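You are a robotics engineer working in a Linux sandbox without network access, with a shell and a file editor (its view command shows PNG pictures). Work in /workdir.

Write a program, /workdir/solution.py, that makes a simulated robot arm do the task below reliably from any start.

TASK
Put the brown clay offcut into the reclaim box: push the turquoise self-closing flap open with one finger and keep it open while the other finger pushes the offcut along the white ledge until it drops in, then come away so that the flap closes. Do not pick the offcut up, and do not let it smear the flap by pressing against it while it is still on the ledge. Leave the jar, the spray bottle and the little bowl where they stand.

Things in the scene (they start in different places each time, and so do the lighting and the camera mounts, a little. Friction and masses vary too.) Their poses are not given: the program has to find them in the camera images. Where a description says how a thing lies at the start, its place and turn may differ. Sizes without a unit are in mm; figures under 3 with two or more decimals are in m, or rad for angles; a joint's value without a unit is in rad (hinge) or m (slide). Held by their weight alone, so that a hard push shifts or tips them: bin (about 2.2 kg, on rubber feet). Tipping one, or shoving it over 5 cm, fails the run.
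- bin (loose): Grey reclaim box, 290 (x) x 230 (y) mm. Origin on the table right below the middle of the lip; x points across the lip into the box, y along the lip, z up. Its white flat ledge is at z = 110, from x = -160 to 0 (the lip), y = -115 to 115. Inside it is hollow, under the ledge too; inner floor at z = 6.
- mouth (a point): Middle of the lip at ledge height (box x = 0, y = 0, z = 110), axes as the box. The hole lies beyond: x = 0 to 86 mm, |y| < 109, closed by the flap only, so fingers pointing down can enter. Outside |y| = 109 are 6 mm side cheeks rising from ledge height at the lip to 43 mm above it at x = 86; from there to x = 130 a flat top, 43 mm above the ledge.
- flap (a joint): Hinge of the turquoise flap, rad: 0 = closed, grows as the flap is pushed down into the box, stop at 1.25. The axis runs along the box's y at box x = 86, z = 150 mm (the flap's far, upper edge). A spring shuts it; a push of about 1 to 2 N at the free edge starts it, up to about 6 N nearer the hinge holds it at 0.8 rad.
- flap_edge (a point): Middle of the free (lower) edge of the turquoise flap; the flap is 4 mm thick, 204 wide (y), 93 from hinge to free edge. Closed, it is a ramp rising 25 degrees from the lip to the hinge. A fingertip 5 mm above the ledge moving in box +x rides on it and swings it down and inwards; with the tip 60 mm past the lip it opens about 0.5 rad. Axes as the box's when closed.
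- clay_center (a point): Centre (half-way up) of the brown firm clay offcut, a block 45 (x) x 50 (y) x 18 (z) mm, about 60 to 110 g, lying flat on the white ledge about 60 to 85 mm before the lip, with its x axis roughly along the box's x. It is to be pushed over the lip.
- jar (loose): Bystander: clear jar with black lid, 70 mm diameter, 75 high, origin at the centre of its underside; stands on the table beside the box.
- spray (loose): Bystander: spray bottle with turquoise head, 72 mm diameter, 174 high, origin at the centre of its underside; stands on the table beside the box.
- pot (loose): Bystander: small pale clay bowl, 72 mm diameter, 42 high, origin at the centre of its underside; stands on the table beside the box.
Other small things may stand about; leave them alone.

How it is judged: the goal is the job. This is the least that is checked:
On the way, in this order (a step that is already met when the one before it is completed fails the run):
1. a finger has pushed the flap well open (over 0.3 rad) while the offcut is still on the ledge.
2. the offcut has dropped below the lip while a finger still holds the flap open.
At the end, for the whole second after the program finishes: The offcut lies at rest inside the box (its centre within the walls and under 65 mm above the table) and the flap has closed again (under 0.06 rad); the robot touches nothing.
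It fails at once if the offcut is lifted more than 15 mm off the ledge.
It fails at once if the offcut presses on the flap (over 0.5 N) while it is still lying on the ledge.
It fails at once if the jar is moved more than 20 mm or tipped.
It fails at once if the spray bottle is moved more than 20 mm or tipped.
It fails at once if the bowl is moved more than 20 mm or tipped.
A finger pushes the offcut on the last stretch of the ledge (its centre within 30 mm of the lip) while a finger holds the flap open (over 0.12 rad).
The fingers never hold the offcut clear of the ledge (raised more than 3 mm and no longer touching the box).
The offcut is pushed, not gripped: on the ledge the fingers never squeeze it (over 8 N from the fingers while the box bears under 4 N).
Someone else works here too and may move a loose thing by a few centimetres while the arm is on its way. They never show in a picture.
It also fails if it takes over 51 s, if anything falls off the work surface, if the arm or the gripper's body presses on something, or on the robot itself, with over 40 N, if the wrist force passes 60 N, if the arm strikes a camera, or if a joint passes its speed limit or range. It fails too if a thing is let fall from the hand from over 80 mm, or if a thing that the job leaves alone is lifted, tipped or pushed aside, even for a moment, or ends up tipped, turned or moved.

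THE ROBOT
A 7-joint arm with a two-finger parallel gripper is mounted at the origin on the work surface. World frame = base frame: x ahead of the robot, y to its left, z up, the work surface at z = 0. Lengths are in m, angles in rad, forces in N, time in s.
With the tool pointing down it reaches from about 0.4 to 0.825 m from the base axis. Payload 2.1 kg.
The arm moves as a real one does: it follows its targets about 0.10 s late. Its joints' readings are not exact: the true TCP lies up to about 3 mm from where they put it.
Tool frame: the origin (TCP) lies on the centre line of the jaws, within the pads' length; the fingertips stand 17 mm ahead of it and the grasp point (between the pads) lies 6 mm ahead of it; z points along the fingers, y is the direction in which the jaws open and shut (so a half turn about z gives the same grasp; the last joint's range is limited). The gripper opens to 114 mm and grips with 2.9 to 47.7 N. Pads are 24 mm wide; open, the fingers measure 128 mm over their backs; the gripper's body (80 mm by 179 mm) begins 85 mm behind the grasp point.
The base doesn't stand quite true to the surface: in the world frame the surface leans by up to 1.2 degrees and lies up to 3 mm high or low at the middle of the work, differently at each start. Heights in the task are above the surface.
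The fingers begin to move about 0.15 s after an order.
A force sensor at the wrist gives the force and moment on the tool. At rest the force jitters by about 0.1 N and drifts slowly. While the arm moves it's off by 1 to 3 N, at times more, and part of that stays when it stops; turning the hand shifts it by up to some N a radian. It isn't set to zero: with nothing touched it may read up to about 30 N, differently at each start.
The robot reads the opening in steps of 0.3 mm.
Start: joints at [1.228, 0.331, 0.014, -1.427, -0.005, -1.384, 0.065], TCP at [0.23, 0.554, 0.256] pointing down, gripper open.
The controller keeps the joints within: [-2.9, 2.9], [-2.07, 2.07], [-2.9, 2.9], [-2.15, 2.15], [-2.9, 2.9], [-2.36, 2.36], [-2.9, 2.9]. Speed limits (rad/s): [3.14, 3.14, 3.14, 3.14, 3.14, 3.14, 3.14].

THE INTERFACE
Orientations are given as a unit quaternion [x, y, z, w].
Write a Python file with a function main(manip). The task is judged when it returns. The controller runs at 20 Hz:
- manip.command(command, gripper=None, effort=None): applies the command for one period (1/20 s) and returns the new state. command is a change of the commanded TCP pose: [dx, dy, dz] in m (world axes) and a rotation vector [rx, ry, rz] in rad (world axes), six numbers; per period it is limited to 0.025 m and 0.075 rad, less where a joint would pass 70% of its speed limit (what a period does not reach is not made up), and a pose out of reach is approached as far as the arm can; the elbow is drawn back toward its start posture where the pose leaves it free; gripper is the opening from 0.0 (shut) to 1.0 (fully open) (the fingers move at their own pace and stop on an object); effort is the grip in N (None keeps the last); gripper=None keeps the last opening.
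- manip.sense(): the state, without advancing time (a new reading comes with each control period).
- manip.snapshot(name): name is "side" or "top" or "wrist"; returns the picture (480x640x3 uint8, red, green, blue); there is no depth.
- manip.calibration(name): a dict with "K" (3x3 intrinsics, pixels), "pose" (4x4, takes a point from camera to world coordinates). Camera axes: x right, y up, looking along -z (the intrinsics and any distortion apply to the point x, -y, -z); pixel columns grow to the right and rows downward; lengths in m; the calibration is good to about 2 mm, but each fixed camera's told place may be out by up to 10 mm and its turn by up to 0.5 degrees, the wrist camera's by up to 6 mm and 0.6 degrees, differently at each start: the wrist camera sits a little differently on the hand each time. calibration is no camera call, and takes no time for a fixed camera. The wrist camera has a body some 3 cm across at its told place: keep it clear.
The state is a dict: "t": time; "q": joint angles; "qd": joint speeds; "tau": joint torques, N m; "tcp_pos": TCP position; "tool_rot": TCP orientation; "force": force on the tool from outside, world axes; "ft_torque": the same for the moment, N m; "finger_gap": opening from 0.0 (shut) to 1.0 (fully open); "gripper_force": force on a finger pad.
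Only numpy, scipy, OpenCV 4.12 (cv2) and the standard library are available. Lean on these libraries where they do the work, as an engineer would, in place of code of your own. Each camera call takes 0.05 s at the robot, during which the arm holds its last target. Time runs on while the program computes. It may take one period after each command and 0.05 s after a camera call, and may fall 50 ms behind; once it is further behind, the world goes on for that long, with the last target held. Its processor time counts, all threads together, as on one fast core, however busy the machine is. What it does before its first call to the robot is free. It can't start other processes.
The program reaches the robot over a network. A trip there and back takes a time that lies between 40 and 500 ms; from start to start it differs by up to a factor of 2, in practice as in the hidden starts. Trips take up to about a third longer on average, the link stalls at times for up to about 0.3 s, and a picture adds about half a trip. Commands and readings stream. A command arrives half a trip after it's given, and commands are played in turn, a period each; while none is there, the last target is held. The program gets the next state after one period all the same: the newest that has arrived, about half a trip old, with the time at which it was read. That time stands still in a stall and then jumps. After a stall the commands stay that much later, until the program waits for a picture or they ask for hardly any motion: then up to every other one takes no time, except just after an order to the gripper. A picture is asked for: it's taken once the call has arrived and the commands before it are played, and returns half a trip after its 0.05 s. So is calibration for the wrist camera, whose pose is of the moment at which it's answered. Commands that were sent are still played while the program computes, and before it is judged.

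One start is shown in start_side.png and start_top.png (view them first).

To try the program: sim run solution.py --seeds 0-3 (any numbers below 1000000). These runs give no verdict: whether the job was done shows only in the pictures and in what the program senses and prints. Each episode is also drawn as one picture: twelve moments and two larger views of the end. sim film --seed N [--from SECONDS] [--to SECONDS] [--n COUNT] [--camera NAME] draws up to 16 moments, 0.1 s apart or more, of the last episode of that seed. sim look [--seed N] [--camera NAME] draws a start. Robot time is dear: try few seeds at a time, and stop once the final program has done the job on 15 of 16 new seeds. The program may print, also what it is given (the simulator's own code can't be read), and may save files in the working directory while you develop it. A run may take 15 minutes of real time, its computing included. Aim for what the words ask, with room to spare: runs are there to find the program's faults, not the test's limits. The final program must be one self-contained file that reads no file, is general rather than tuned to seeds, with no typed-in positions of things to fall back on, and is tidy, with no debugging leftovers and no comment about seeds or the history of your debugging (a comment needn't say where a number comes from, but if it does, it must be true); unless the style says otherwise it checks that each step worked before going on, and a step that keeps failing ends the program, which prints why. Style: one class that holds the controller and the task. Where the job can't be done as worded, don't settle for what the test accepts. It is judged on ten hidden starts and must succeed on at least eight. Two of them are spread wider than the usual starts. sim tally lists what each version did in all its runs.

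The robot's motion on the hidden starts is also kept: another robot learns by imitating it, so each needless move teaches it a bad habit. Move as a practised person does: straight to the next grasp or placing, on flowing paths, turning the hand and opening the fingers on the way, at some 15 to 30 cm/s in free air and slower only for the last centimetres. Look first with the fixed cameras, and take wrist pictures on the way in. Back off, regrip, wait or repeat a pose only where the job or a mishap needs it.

View /workdir/start_side.png

View /workdir/start_top.png

```bash
cd /workdir; ls -la; sim --help; sim run --help; sim look --help; sim film --help; nproc; python3 -c "import cv2,scipy,numpy;print(cv2.__version__,scipy.__version__,numpy.__version__)"
```

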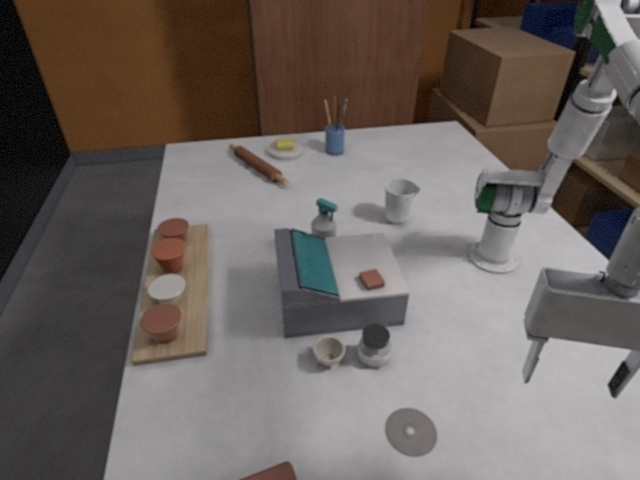

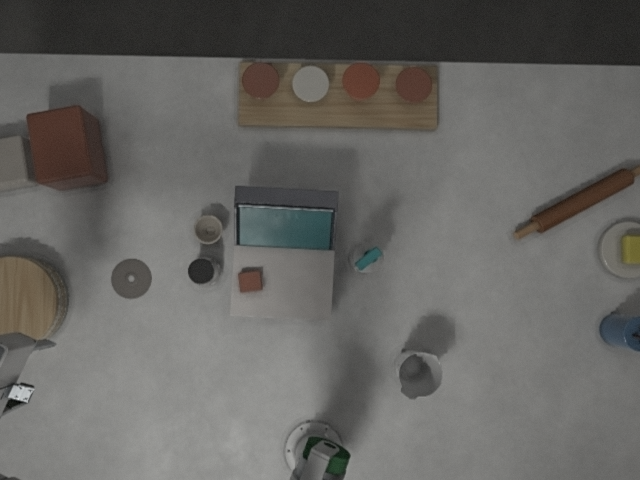

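```text
total 728
drwxr-xr-x  3 agent agent   4096 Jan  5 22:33 .
drwxr-xr-x 23 root  root    4096 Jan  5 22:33 ..
drwxr-xr-x  2 agent agent   4096 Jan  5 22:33 pics
-rw-r--r--  1 agent agent 383377 Jan  1  1970 start_side.png
-rw-r--r--  1 agent agent 347576 Jan  1  1970 start_top.png
usage: sim [-h] {run,look,film,tally} ...

positional arguments:
  {run,look,film,tally}

options:
  -h, --help            show this help message and exit
usage: sim run [-h] [--seeds SEEDS] [--film] program

positional arguments:
  program

options:
  -h, --help     show this help message and exit
  --seeds SEEDS
  --film
usage: sim look [-h] [--seed SEED] [--camera CAMERA]

options:
  -h, --help       show this help message and exit
  --seed SEED
  --camera CAMERA
usage: sim film [-h] [--seed SEED] [--from START] [--to STOP] [--n N]
                [--camera CAMERA]

options:
  -h, --help       show this help message and exit
  --seed SEED
  --from START
  --to STOP
  --n N
  --camera CAMERA
4
4.12.0 1.16.1 2.3.5
```

```bash
cd /workdir; for s in 1 2 3 4 5 6; do sim look --seed $s --camera top; done; sim look --seed 1 --camera wrist; ls pics; sim tally
```

```text
picture: /workdir/pics/look_1.png
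picture: /workdir/pics/look_2.png
picture: /workdir/pics/look_3.png
picture: /workdir/pics/look_4.png
picture: /workdir/pics/look_5.png
picture: /workdir/pics/look_6.png
picture: /workdir/pics/look_7.png
look_1.png
look_2.png
look_3.png
look_4.png
look_5.png
look_6.png
look_7.png
no runs yet
```

```bash
cd /workdir; python3 -c "
import cv2,numpy as np
I=[cv2.imread(f'pics/look_{i}.png') for i in range(1,7)]
print(I[0].shape)
cv2.imwrite('m.png',np.vstack([np.hstack(I[:3]),np.hstack(I[3:])]))"
```

View /workdir/m.png

View /workdir/pics/look_7.png

```text
(480, 640, 3)
```

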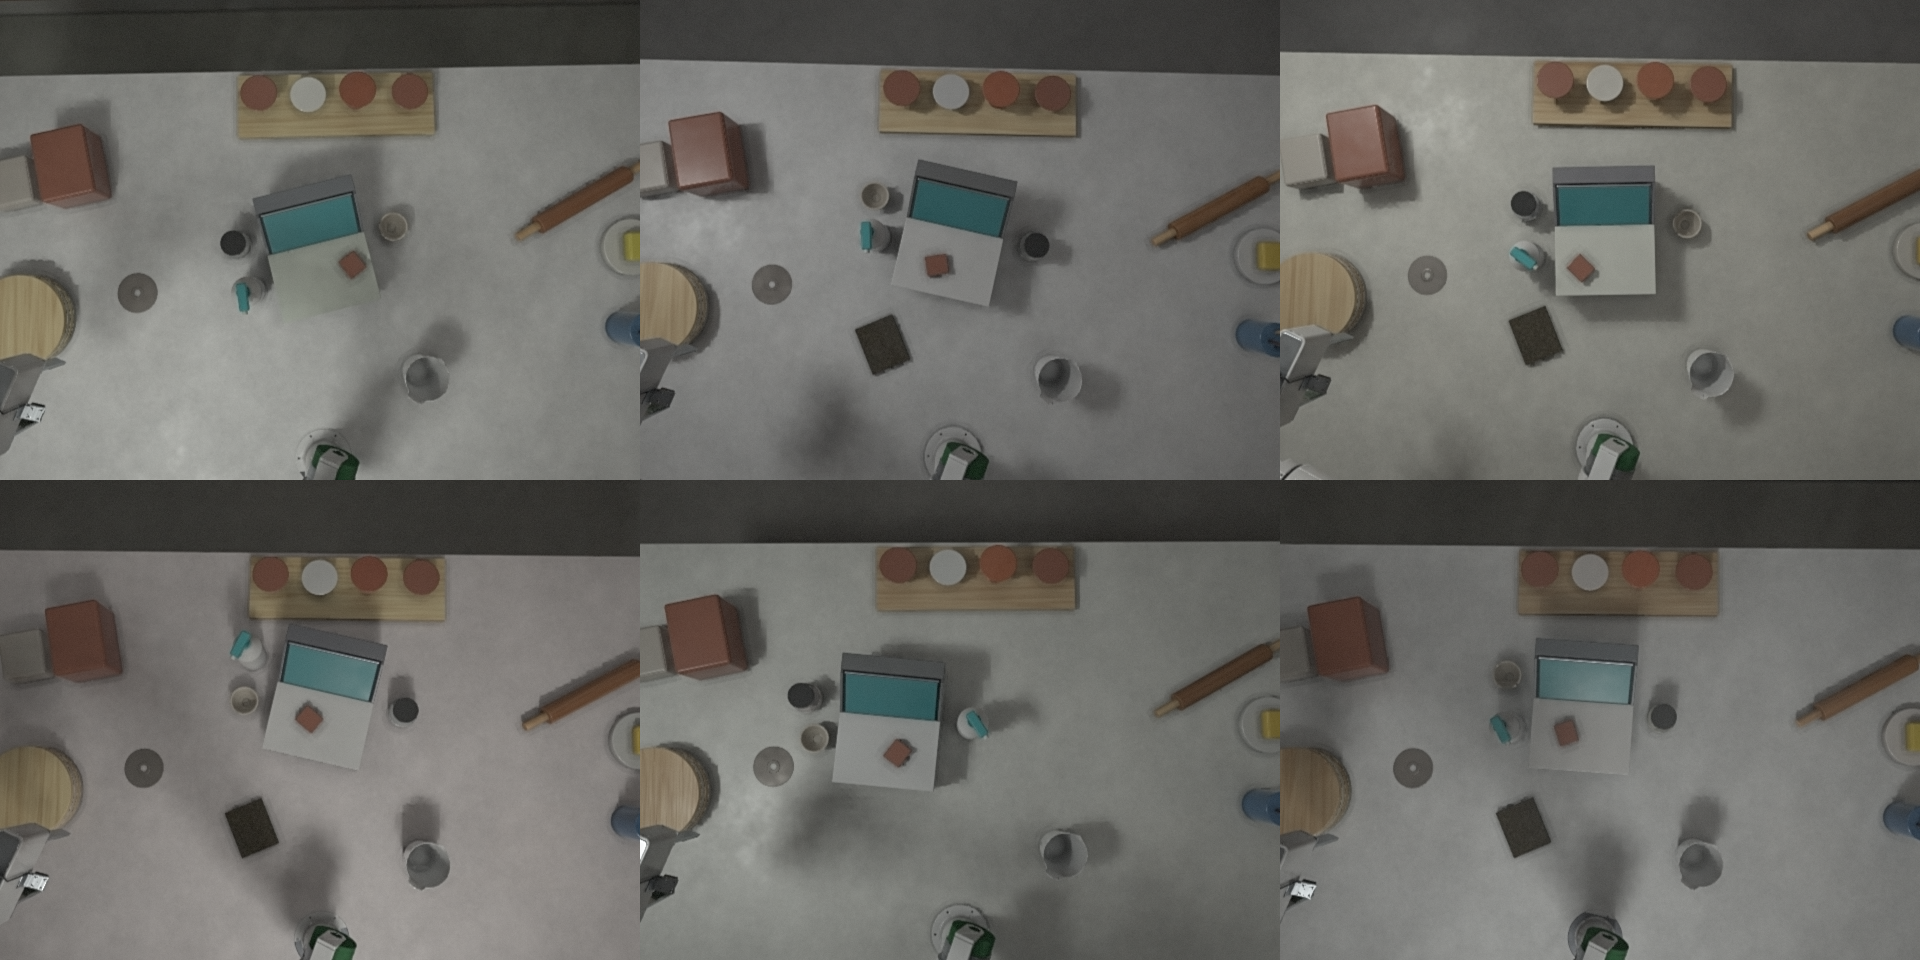

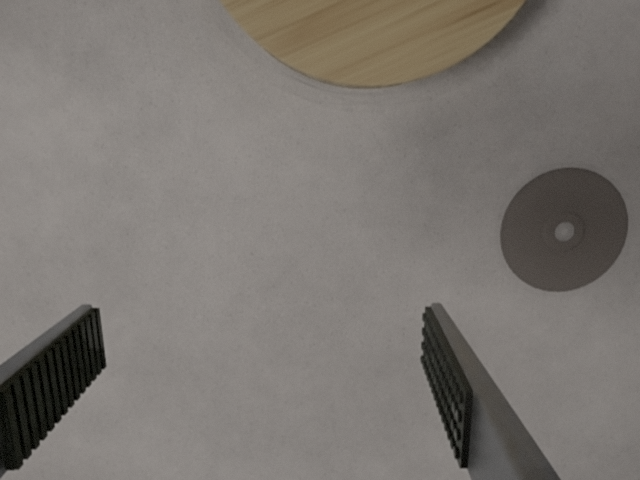

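```bash
cd /workdir; mkdir -p data; cat > grab.py <<'E'
import numpy as np, pickle, time
def main(m):
    d={'s':m.sense()}
    for n in ('top','side','wrist'):
        d[n]=(m.snapshot(n),m.calibration(n)); print(n,m.sense()['t'])
    np.set_printoptions(precision=4,suppress=True)
    print(d['s']); 
    for n in ('top','side','wrist'): print(n,d[n][1])
    pickle.dump(d,open('data/g_%d.pkl'%(abs(d['top'][1]['pose'][0][3])*1e6),'wb'))
E
sim run grab.py --seeds 1-3; ls data
```

```text
seed 1: ran (1.83 s)
  peaks (forces smoothed over 0.04 s; joint_speed as a share of its limit): {'wrist_N': 0.34, 'joint_speed': 0.01}
  printed:
    top 0.1167
    side 0.275
    wrist 0.5
    {'t': 0.0, 'q': array([ 1.2296,  0.3347,  0.0175, -1.4274, -0.0002, -1.3804,  0.0674]), 'qd': array([-0.0071, -0.0007,  0.0015,  0.0014, -0.0125, -0.0007, -0.0008]), 'tau': array([ -0.4597, -18.9977,  -1.0412,  12.6866,  -0.3644,   0.0171,
             0.0517]), 'tcp_pos': array([0.2268, 0.5569, 0.2527]), 'tool_rot': array([ 0.8313,  0.5558, -0.0021, -0.0019]), 'force': array([ 1.1372, -7.6256, -3.4103]), 'ft_torque': array([-0.0811,  0.0246, -0.0937]), 'gripper_force': 0.0, 'finger_gap': 1.0000176149374669}
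    top {'K': array([[504.572 ,   0.    , 317.3829],
           [  0.    , 504.572 , 242.1356],
           [  0.    ,   0.    ,   1.    ]]), 'pose': array([[-0.0201,  0.998 , -0.0607,  0.4435],
           [-0.9998, -0.0202, -0.0022,  0.0149],
           [-0.0034,  0.0606,  0.9982,  1.2697],
           [ 0.    ,  0.    ,  0.    ,  1.    ]])}
    side {'K': array([[447.2317,   0.    , 317.8108],
           [  0.    , 447.2317, 243.5643],
           [  0.    ,   0.    ,   1.    ]]), 'pose': array([[-0.9814, -0.1188,  0.1511,  0.6915],
           [ 0.1922, -0.6079,  0.7704,  0.8986],
           [ 0.0003,  0.7851,  0.6194,  0.8232],
           [ 0.    ,  0.    ,  0.    ,  1.    ]])}
    wrist {'K': array([[536.7652,   0.    , 330.5161],
           [  0.    , 536.7652, 247.1014],
           [  0.    ,   0.    ,   1.    ]]), 'pose': array([[ 0.9242,  0.3672,  0.1049,  0.2762],
           [-0.3818,  0.8925,  0.2403,  0.6207],
           [-0.0054, -0.2622,  0.965 ,  0.4145],
           [ 0.    ,  0.    ,  0.    ,  1.    ]])}
seed 2: ran (1.89 s)
  peaks (forces smoothed over 0.04 s; joint_speed as a share of its limit): {'wrist_N': 0.04, 'joint_speed': 0.0}
  printed:
    top 0.2167
    side 0.3583
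    wrist 0.5667
    {'t': 0.0, 'q': array([ 1.2284,  0.3306,  0.0173, -1.4273, -0.0046, -1.3803,  0.0669]), 'qd': array([ 0.0011,  0.0001,  0.0011, -0.0001,  0.0015, -0.    ,  0.0003]), 'tau': array([ -0.0441, -24.3271,  -1.0052,  12.4588,  -0.575 ,  -0.0289,
             0.0052]), 'tcp_pos': array([0.2288, 0.5561, 0.2554]), 'tool_rot': array([ 0.8313,  0.5558,  0.001 , -0.0015]), 'force': array([ -0.3138,  -2.8242, -11.367 ]), 'ft_torque': array([ 0.107 ,  0.1536, -0.0421]), 'gripper_force': 0.0, 'finger_gap': 1.0000176149374669}
    top {'K': array([[504.572 ,   0.    , 317.3829],
           [  0.    , 504.572 , 242.1356],
           [  0.    ,   0.    ,   1.    ]]), 'pose': array([[ 0.0139,  0.9969, -0.0779,  0.4329],
           [-0.9998,  0.0147,  0.0098,  0.0108],
           [ 0.0109,  0.0777,  0.9969,  1.2776],
           [ 0.    ,  0.    ,  0.    ,  1.    ]])}
    side {'K': array([[447.2317,   0.    , 317.8108],
           [  0.    , 447.2317, 243.5643],
           [  0.    ,   0.    ,   1.    ]]), 'pose': array([[-0.9892, -0.0941,  0.1123,  0.6722],
           [ 0.1465, -0.6351,  0.7584,  0.8922],
           [-0.0001,  0.7667,  0.6421,  0.862 ],
           [ 0.    ,  0.    ,  0.    ,  1.    ]])}
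    wrist {'K': array([[536.7652,   0.    , 330.5161],
           [  0.    , 536.7652, 247.1014],
           [  0.    ,   0.    ,   1.    ]]), 'pose': array([[ 0.9242,  0.3688,  0.0996,  0.2775],
           [-0.382 ,  0.893 ,  0.2379,  0.6194],
           [-0.0011, -0.2579,  0.9662,  0.4175],
           [ 0.    ,  0.    ,  0.    ,  1.    ]])}
seed 3: ran (1.82 s)
  peaks (forces smoothed over 0.04 s; joint_speed as a share of its limit): {'wrist_N': 0.36, 'joint_speed': 0.01}
  printed:
    top 0.1167
    side 0.2583
    wrist 0.4833
    {'t': 0.0, 'q': array([ 1.2264,  0.3306,  0.0171, -1.4273, -0.0002, -1.3803,  0.0644]), 'qd': array([-0.019 ,  0.0006,  0.0004, -0.0009,  0.0106, -0.0035, -0.0011]), 'tau': array([  0.6259, -24.3406,  -0.5159,  12.4628,  -0.3283,   0.0083,
             0.0827]), 'tcp_pos': array([0.2287, 0.556 , 0.2552]), 'tool_rot': array([ 0.8314,  0.5556, -0.0003, -0.0031]), 'force': array([3.7565, 0.058 , 0.4935]), 'ft_torque': array([ 0.0025, -0.0526, -0.0287]), 'gripper_force': 0.0, 'finger_gap': 1.0000176149374669}
    top {'K': array([[504.572 ,   0.    , 317.3829],
           [  0.    , 504.572 , 242.1356],
           [  0.    ,   0.    ,   1.    ]]), 'pose': array([[ 0.0238,  0.9978, -0.0622,  0.4247],
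           [-0.9996,  0.0229, -0.0136,  0.0046],
           [-0.0121,  0.0625,  0.998 ,  1.2745],
           [ 0.    ,  0.    ,  0.    ,  1.    ]])}
    side {'K': array([[447.2317,   0.    , 317.8108],
           [  0.    , 447.2317, 243.5643],
           [  0.    ,   0.    ,   1.    ]]), 'pose': array([[-0.9869, -0.1072,  0.1202,  0.6414],
           [ 0.1605, -0.5912,  0.7904,  0.9068],
           [-0.0136,  0.7994,  0.6007,  0.8205],
           [ 0.    ,  0.    ,  0.    ,  1.    ]])}
    wrist {'K': array([[536.7652,   0.    , 330.5161],
           [  0.    , 536.7652, 247.1014],
           [  0.    ,   0.    ,   1.    ]]), 'pose': array([[ 0.9239,  0.3684,  0.1035,  0.2781],
           [-0.3826,  0.8931,  0.2366,  0.619 ],
           [-0.0053, -0.2582,  0.9661,  0.4173],
           [ 0.    ,  0.    ,  0.    ,  1.    ]])}
3 run
g_424656.pkl
g_432935.pkl
g_443520.pkl
```

```bash
cd /workdir; cat > probe.py <<'E'
import numpy as np, pickle, cv2
from scipy.spatial.transform import Rotation as R
def bp(c,px,z):
    K,T=c['K'],c['pose']; px=np.asarray(px,float)
    d=np.c_[(px[:,0]-K[0,2])/K[0,0],-(px[:,1]-K[1,2])/K[1,1],-np.ones(len(px))]@T[:3,:3].T
    return T[:3,3]+d*((z-T[2,3])/d[:,2:3])
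def coarse(im,c):
    h=cv2.cvtColor(cv2.GaussianBlur(im,(3,3),0),cv2.COLOR_RGB2HSV)
    m=cv2.inRange(h,(78,50,30),(100,255,255))
    k=max(cv2.findContours(m,0,1)[0],key=cv2.contourArea)
    (x,y),(a,b),t=cv2.minAreaRect(bp(c,k[:,0],.132)[:,:2].astype('f'))
    yaw=np.radians((t+45)%90-45); ex=np.array([np.cos(yaw),np.sin(yaw)]); o=np.array([x,y])-.043*ex
    m=cv2.inRange(h,(0,70,30),(14,255,255))|cv2.inRange(h,(172,70,30),(180,255,255))
    best=None
    for k in cv2.findContours(m,0,1)[0]:
        if cv2.contourArea(k)<150: continue
        r=cv2.minAreaRect(bp(c,k[:,0],.126)[:,:2].astype('f'))
        d=np.linalg.norm(r[0]-(o-.07*ex))
        if best is None or d<best[0]: best=(d,r)
    return o,yaw,np.array(best[1][0]),np.radians((best[1][2]-np.degrees(yaw)+45)%90-45)
def main(m):
    np.set_printoptions(precision=4,suppress=True,linewidth=200)
    d={'s':m.sense(),'w':[]}
    for n in ('top','side','wrist'): d[n]=(m.snapshot(n),m.calibration(n))
    d['s1']=m.sense()
    o,yaw,c,th=coarse(*d['top']); print(o,yaw,c,th)
    P=[d['s']['tcp_pos'].copy(),R.from_quat(d['s']['tool_rot'])]
    log=[]
    def go(p,r,T,g=None):
        p0,r0=P; n=int(T*20)
        for i in range(1,n+1):
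            u=i/n; u=u*u*(3-2*u); q=p0+(p-p0)*u; rr=R.from_rotvec((r*r0.inv()).as_rotvec()*u)*r0
            s=m.command(np.r_[q-P[0],(rr*P[1].inv()).as_rotvec()],g); P[:]=q,rr; log.append((q,s))
        return s
    def shot():
        im=m.snapshot('wrist'); s=m.sense(); d['w'].append((im,m.calibration('wrist'),s,m.sense(),m.snapshot('top'))); print(s['t'],s['tcp_pos']-P[0],m.sense()['tcp_pos']-P[0],s['q'])
    r=R.from_euler('z',yaw+np.pi/2)*R.from_euler('x',np.pi)
    go(np.r_[c,.217],r,3); shot(); shot()
    ex=np.array([np.cos(yaw),np.sin(yaw)]);ey=np.array([-ex[1],ex[0]])
    go(np.r_[c,.17],r,1); shot()
    side=-np.sign((c-o)@ey)
    c2=o-.08*ex+side*.06*ey
    go(np.r_[c2,.17],r,1); go(np.r_[c2,.139],r,1); shot()
    f0=m.sense()['force']
    for i in range(130):
        s=go(P[0]-[0,0,.0002],r,.05)
        if abs(s['force']-f0)[2]>.6: print(s['t'],P[0][2],s['tcp_pos'],s['force']-f0)
        if (s['force']-f0)[2]>6: break
    shot()
    go(np.r_[c2,.22],r,1)
    for i in range(30):
        g=max(1-.025*i,.5); s=go(P[0],r,.05,g); print(round(s['t'],2),round(g,3),round(s['finger_gap'],3),end=' | ')
    shot()
    d['log']=log
    pickle.dump(d,open('data/p_%d.pkl'%(abs(d['top'][1]['pose'][0][3])*1e6),'wb'))
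E
sim run probe.py --seeds 1-3; ls data pics
```

```text
seed 1: ran (16.02 s)
  peaks (forces smoothed over 0.04 s; joint_speed as a share of its limit): {'wrist_N': 9.39, 'joint_speed': 0.35}
  printed:
    [0.512  0.0215] 0.22916579410488866 [ 0.4618 -0.0598] 0.39313559044614493
    3.7 [ 0.0012 -0.0038  0.003 ] [ 0.0028 -0.0026  0.0029] [ 0.3198  0.151  -0.4153 -1.7577  0.0689 -1.2438 -1.9097]
    4.0667 [ 0.0032 -0.0026  0.0028] [ 0.0034 -0.0027  0.0028] [ 0.3192  0.1532 -0.4117 -1.7557  0.0682 -1.2418 -1.9093]
    5.475 [ 0.0034 -0.0027  0.0029] [ 0.0035 -0.0028  0.0027] [ 0.2264  0.1742 -0.3132 -1.8371  0.0627 -1.1349 -1.9073]
    7.875 [ 0.0034 -0.0029  0.0029] [ 0.0035 -0.0028  0.0029] [ 0.3825  0.0927 -0.1666 -1.9947  0.0193 -1.0502 -1.5911]
    11.1 0.12699999999999967 [0.4239 0.059  0.1306] [0.0194 0.2917 0.7658]
    11.15 0.12679999999999966 [0.4239 0.059  0.1306] [-0.0798  0.3535  1.2074]
    11.1917 0.12659999999999966 [0.4239 0.059  0.1305] [-0.3676  0.4557  2.3466]
    11.2333 0.12639999999999965 [0.4239 0.059  0.1305] [-0.5327  0.2721  3.4913]
    11.3 0.12619999999999965 [0.4239 0.059  0.1305] [-0.8919  0.4035  5.1216]
    11.35 0.12599999999999964 [0.4239 0.059  0.1304] [-0.8153  0.4203  6.2697]
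    11.5167 [ 0.0035 -0.0028  0.0044] [ 0.0035 -0.0028  0.0044] [ 0.3812  0.1071 -0.1663 -2.0089  0.0223 -1.0223 -1.5937]
    12.78 1.0 1.0 | 12.84 0.975 1.0 | 12.89 0.95 1.0 | 12.94 0.925 1.0 | 13.0 0.9 1.0 | 13.05 0.875 0.995 | 13.1 0.85 0.977 | 13.15 0.825 0.955 | 13.19 0.8 0.937 | 13.25 0.775 0.907 | 13.3 0.75 0.882 | 13.35 0.725 0.856 | 13.4 0.7 0.831 | 13.44 0.675 0.811 | 13.5 0.65 0.781 | 13.55 0.625 0.756 | 13.6 0.6 0.73 | 13.65 0.575 0.705 | 13.7 0.55 0.683 | 13.75 0.525 0.657 | 13.8 0.5 0.632 | 13.85 0.5 0.607 | 13.9 0.5 0.582 | 13.94 0.5 0.562 | 14.0 0.5 0.531 | 14.05 0.5 0.511 | 14.1 0.5 0.504 | 14.14 0.5 0.501 | 14.2 0.5 0.501 | 14.25 0.5 0.501 | 14.4333 [ 0.0038 -0.0027  0.0032] [ 0.0035 -0.0028  0.0029] [ 0.3574  0.011  -0.1336 -1.8806  0.0031 -1.2439 -1.5754]
seed 2: ran (16.19 s)
  peaks (forces smoothed over 0.04 s; joint_speed as a share of its limit): {'wrist_N': 8.89, 'joint_speed': 0.22}
  printed:
    [0.5591 0.007 ] -0.2092964984887823 [0.4706 0.0459] 0.38920223467415244
    3.7333 [ 0.0007 -0.0027  0.0002] [ 0.0011 -0.0002  0.0001] [ 0.468   0.1493 -0.3257 -1.7596  0.0477 -1.2406 -1.2283]
    4.0917 [ 0.0013 -0.0007  0.0001] [ 0.0014 -0.0014  0.0001] [ 0.4696  0.1505 -0.3229 -1.7585  0.047  -1.2406 -1.2283]
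    5.425 [ 0.0014 -0.0018  0.0003] [ 0.0015 -0.0019  0.0001] [ 0.3989  0.1768 -0.2509 -1.8362  0.0451 -1.1346 -1.2274]
    7.7833 [ 0.0014 -0.002   0.0003] [ 0.0015 -0.002   0.0002] [ 0.1859  0.1945 -0.2055 -1.8898  0.0413 -1.0611 -1.3959]
    10.0333 0.13079999999999978 [ 0.4698 -0.037   0.1319] [-0.2808  0.0815  0.6067]
    11.2833 0.12579999999999963 [ 0.4698 -0.037   0.127 ] [-0.4158  0.1711  1.6018]
    11.3167 0.12559999999999963 [ 0.4698 -0.0371  0.127 ] [-0.4245  0.0334  2.03  ]
    11.3833 0.12539999999999962 [ 0.4698 -0.0371  0.1269] [-0.4943 -0.1765  2.7332]
    11.425 0.12519999999999962 [ 0.4698 -0.0371  0.1269] [-0.7556  0.0158  3.5857]
    11.4833 0.12499999999999961 [ 0.4698 -0.0371  0.1269] [-0.8116  0.1223  4.5814]
    11.5333 0.1247999999999996 [ 0.4698 -0.0371  0.1268] [-1.0064  0.0796  5.455 ]
    11.5833 0.1245999999999996 [ 0.4698 -0.0371  0.1268] [-0.9911  0.0722  6.2287]
    11.8 [ 0.0015 -0.0021  0.0022] [ 0.0015 -0.0021  0.0022] [ 0.125   0.1967 -0.1375 -1.9145  0.027  -1.0324 -1.3844]
    13.06 1.0 1.0 | 13.11 0.975 1.0 | 13.16 0.95 1.0 | 13.21 0.925 1.0 | 13.26 0.9 1.0 | 13.3 0.875 0.992 | 13.36 0.85 0.97 | 13.41 0.825 0.947 | 13.46 0.8 0.922 | 13.51 0.775 0.897 | 13.55 0.75 0.877 | 13.6 0.725 0.851 | 13.66 0.7 0.821 | 13.69 0.675 0.806 | 13.76 0.65 0.773 | 13.8 0.625 0.751 | 13.85 0.6 0.725 | 13.9 0.575 0.7 | 13.96 0.55 0.673 | 14.01 0.525 0.647 | 14.06 0.5 0.622 | 14.11 0.5 0.597 | 14.16 0.5 0.572 | 14.2 0.5 0.552 | 14.26 0.5 0.521 | 14.3 0.5 0.509 | 14.36 0.5 0.504 | 14.41 0.5 0.501 | 14.45 0.5 0.501 | 14.51 0.5 0.501 | 14.6667 [ 0.0018 -0.002   0.0005] [ 0.0016 -0.002   0.0003] [ 0.0967  0.1028 -0.1016 -1.7917  0.0073 -1.2463 -1.3665]
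seed 3: ran (16.98 s)
  peaks (forces smoothed over 0.04 s; joint_speed as a share of its limit): {'wrist_N': 10.16, 'joint_speed': 0.25}
  printed:
    [0.5374 0.0063] 0.03930400079301463 [0.4364 0.0573] 0.7707697482635901
    3.65 [ 0.0006 -0.003   0.0005] [ 0.0013 -0.002   0.0003] [ 0.5439  0.0754 -0.3452 -1.8351  0.0239 -1.2303 -1.4148]
    4.025 [ 0.0014 -0.0019  0.0003] [ 0.0015 -0.0019  0.0003] [ 0.5423  0.0774 -0.3417 -1.8335  0.024  -1.2303 -1.4155]
    5.425 [ 0.0015 -0.0019  0.0005] [ 0.0016 -0.0019  0.0004] [ 0.4776  0.1094 -0.2802 -1.9108  0.0293 -1.121  -1.4225]
    7.8917 [ 0.0015 -0.0018  0.0004] [ 0.0016 -0.0018  0.0003] [ 0.1854  0.1885 -0.256  -1.9003  0.0523 -1.0537 -1.7009]
    11.8583 0.12399999999999958 [ 0.4614 -0.0587  0.1255] [-0.6152  0.0601  0.7637]
    11.9083 0.12379999999999958 [ 0.4614 -0.0587  0.1254] [-0.6377  0.0868  1.6158]
    11.9583 0.12359999999999957 [ 0.4614 -0.0587  0.1254] [-0.9123  0.4039  2.4176]
    12.0083 0.12339999999999957 [ 0.4614 -0.0587  0.1254] [-1.0241  0.1754  3.3791]
    12.0583 0.12319999999999956 [ 0.4614 -0.0587  0.1254] [-1.2932  0.3061  4.5802]
    12.1083 0.12299999999999955 [ 0.4614 -0.0587  0.1253] [-1.4251  0.436   5.7198]
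    12.1583 0.12279999999999955 [ 0.4614 -0.0587  0.1253] [-1.6145  0.3757  6.1811]
    12.3833 [ 0.0016 -0.0019  0.0025] [ 0.0016 -0.0019  0.0025] [ 0.1028  0.1882 -0.1648 -1.9301  0.0333 -1.021  -1.686 ]
    13.65 1.0 1.0 | 13.7 0.975 1.0 | 13.75 0.95 1.0 | 13.8 0.925 1.0 | 13.85 0.9 1.0 | 13.9 0.875 0.995 | 13.95 0.85 0.977 | 14.0 0.825 0.955 | 14.04 0.8 0.937 | 14.1 0.775 0.907 | 14.15 0.75 0.882 | 14.2 0.725 0.856 | 14.25 0.7 0.831 | 14.3 0.675 0.806 | 14.34 0.65 0.786 | 14.4 0.625 0.756 | 14.45 0.6 0.73 | 14.5 0.575 0.705 | 14.55 0.55 0.683 | 14.6 0.525 0.657 | 14.65 0.5 0.632 | 14.69 0.5 0.612 | 14.75 0.5 0.582 | 14.79 0.5 0.562 | 14.85 0.5 0.531 | 14.9 0.5 0.511 | 14.93 0.5 0.506 | 14.93 0.5 0.506 | 14.93 0.5 0.506 | 14.93 0.5 0.506 | 15.4167 [ 0.0016 -0.0019  0.0004] [ 0.0015 -0.0019  0.0003] [ 0.0645  0.0887 -0.1166 -1.8074  0.0084 -1.2402 -1.6632]
seed 1 drawn, picture: /workdir/pics/film_6_1.png
seed 2 drawn, picture: /workdir/pics/film_6_2.png
seed 3 drawn, picture: /workdir/pics/film_6_3.png
3 run
data:
g_424656.pkl
g_432935.pkl
g_443520.pkl
p_424656.pkl
p_432935.pkl
p_443520.pkl

pics:
film_6_1.png
film_6_2.png
film_6_3.png
look_1.png
look_2.png
look_3.png
look_4.png
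look_5.png
look_6.png
look_7.png
```

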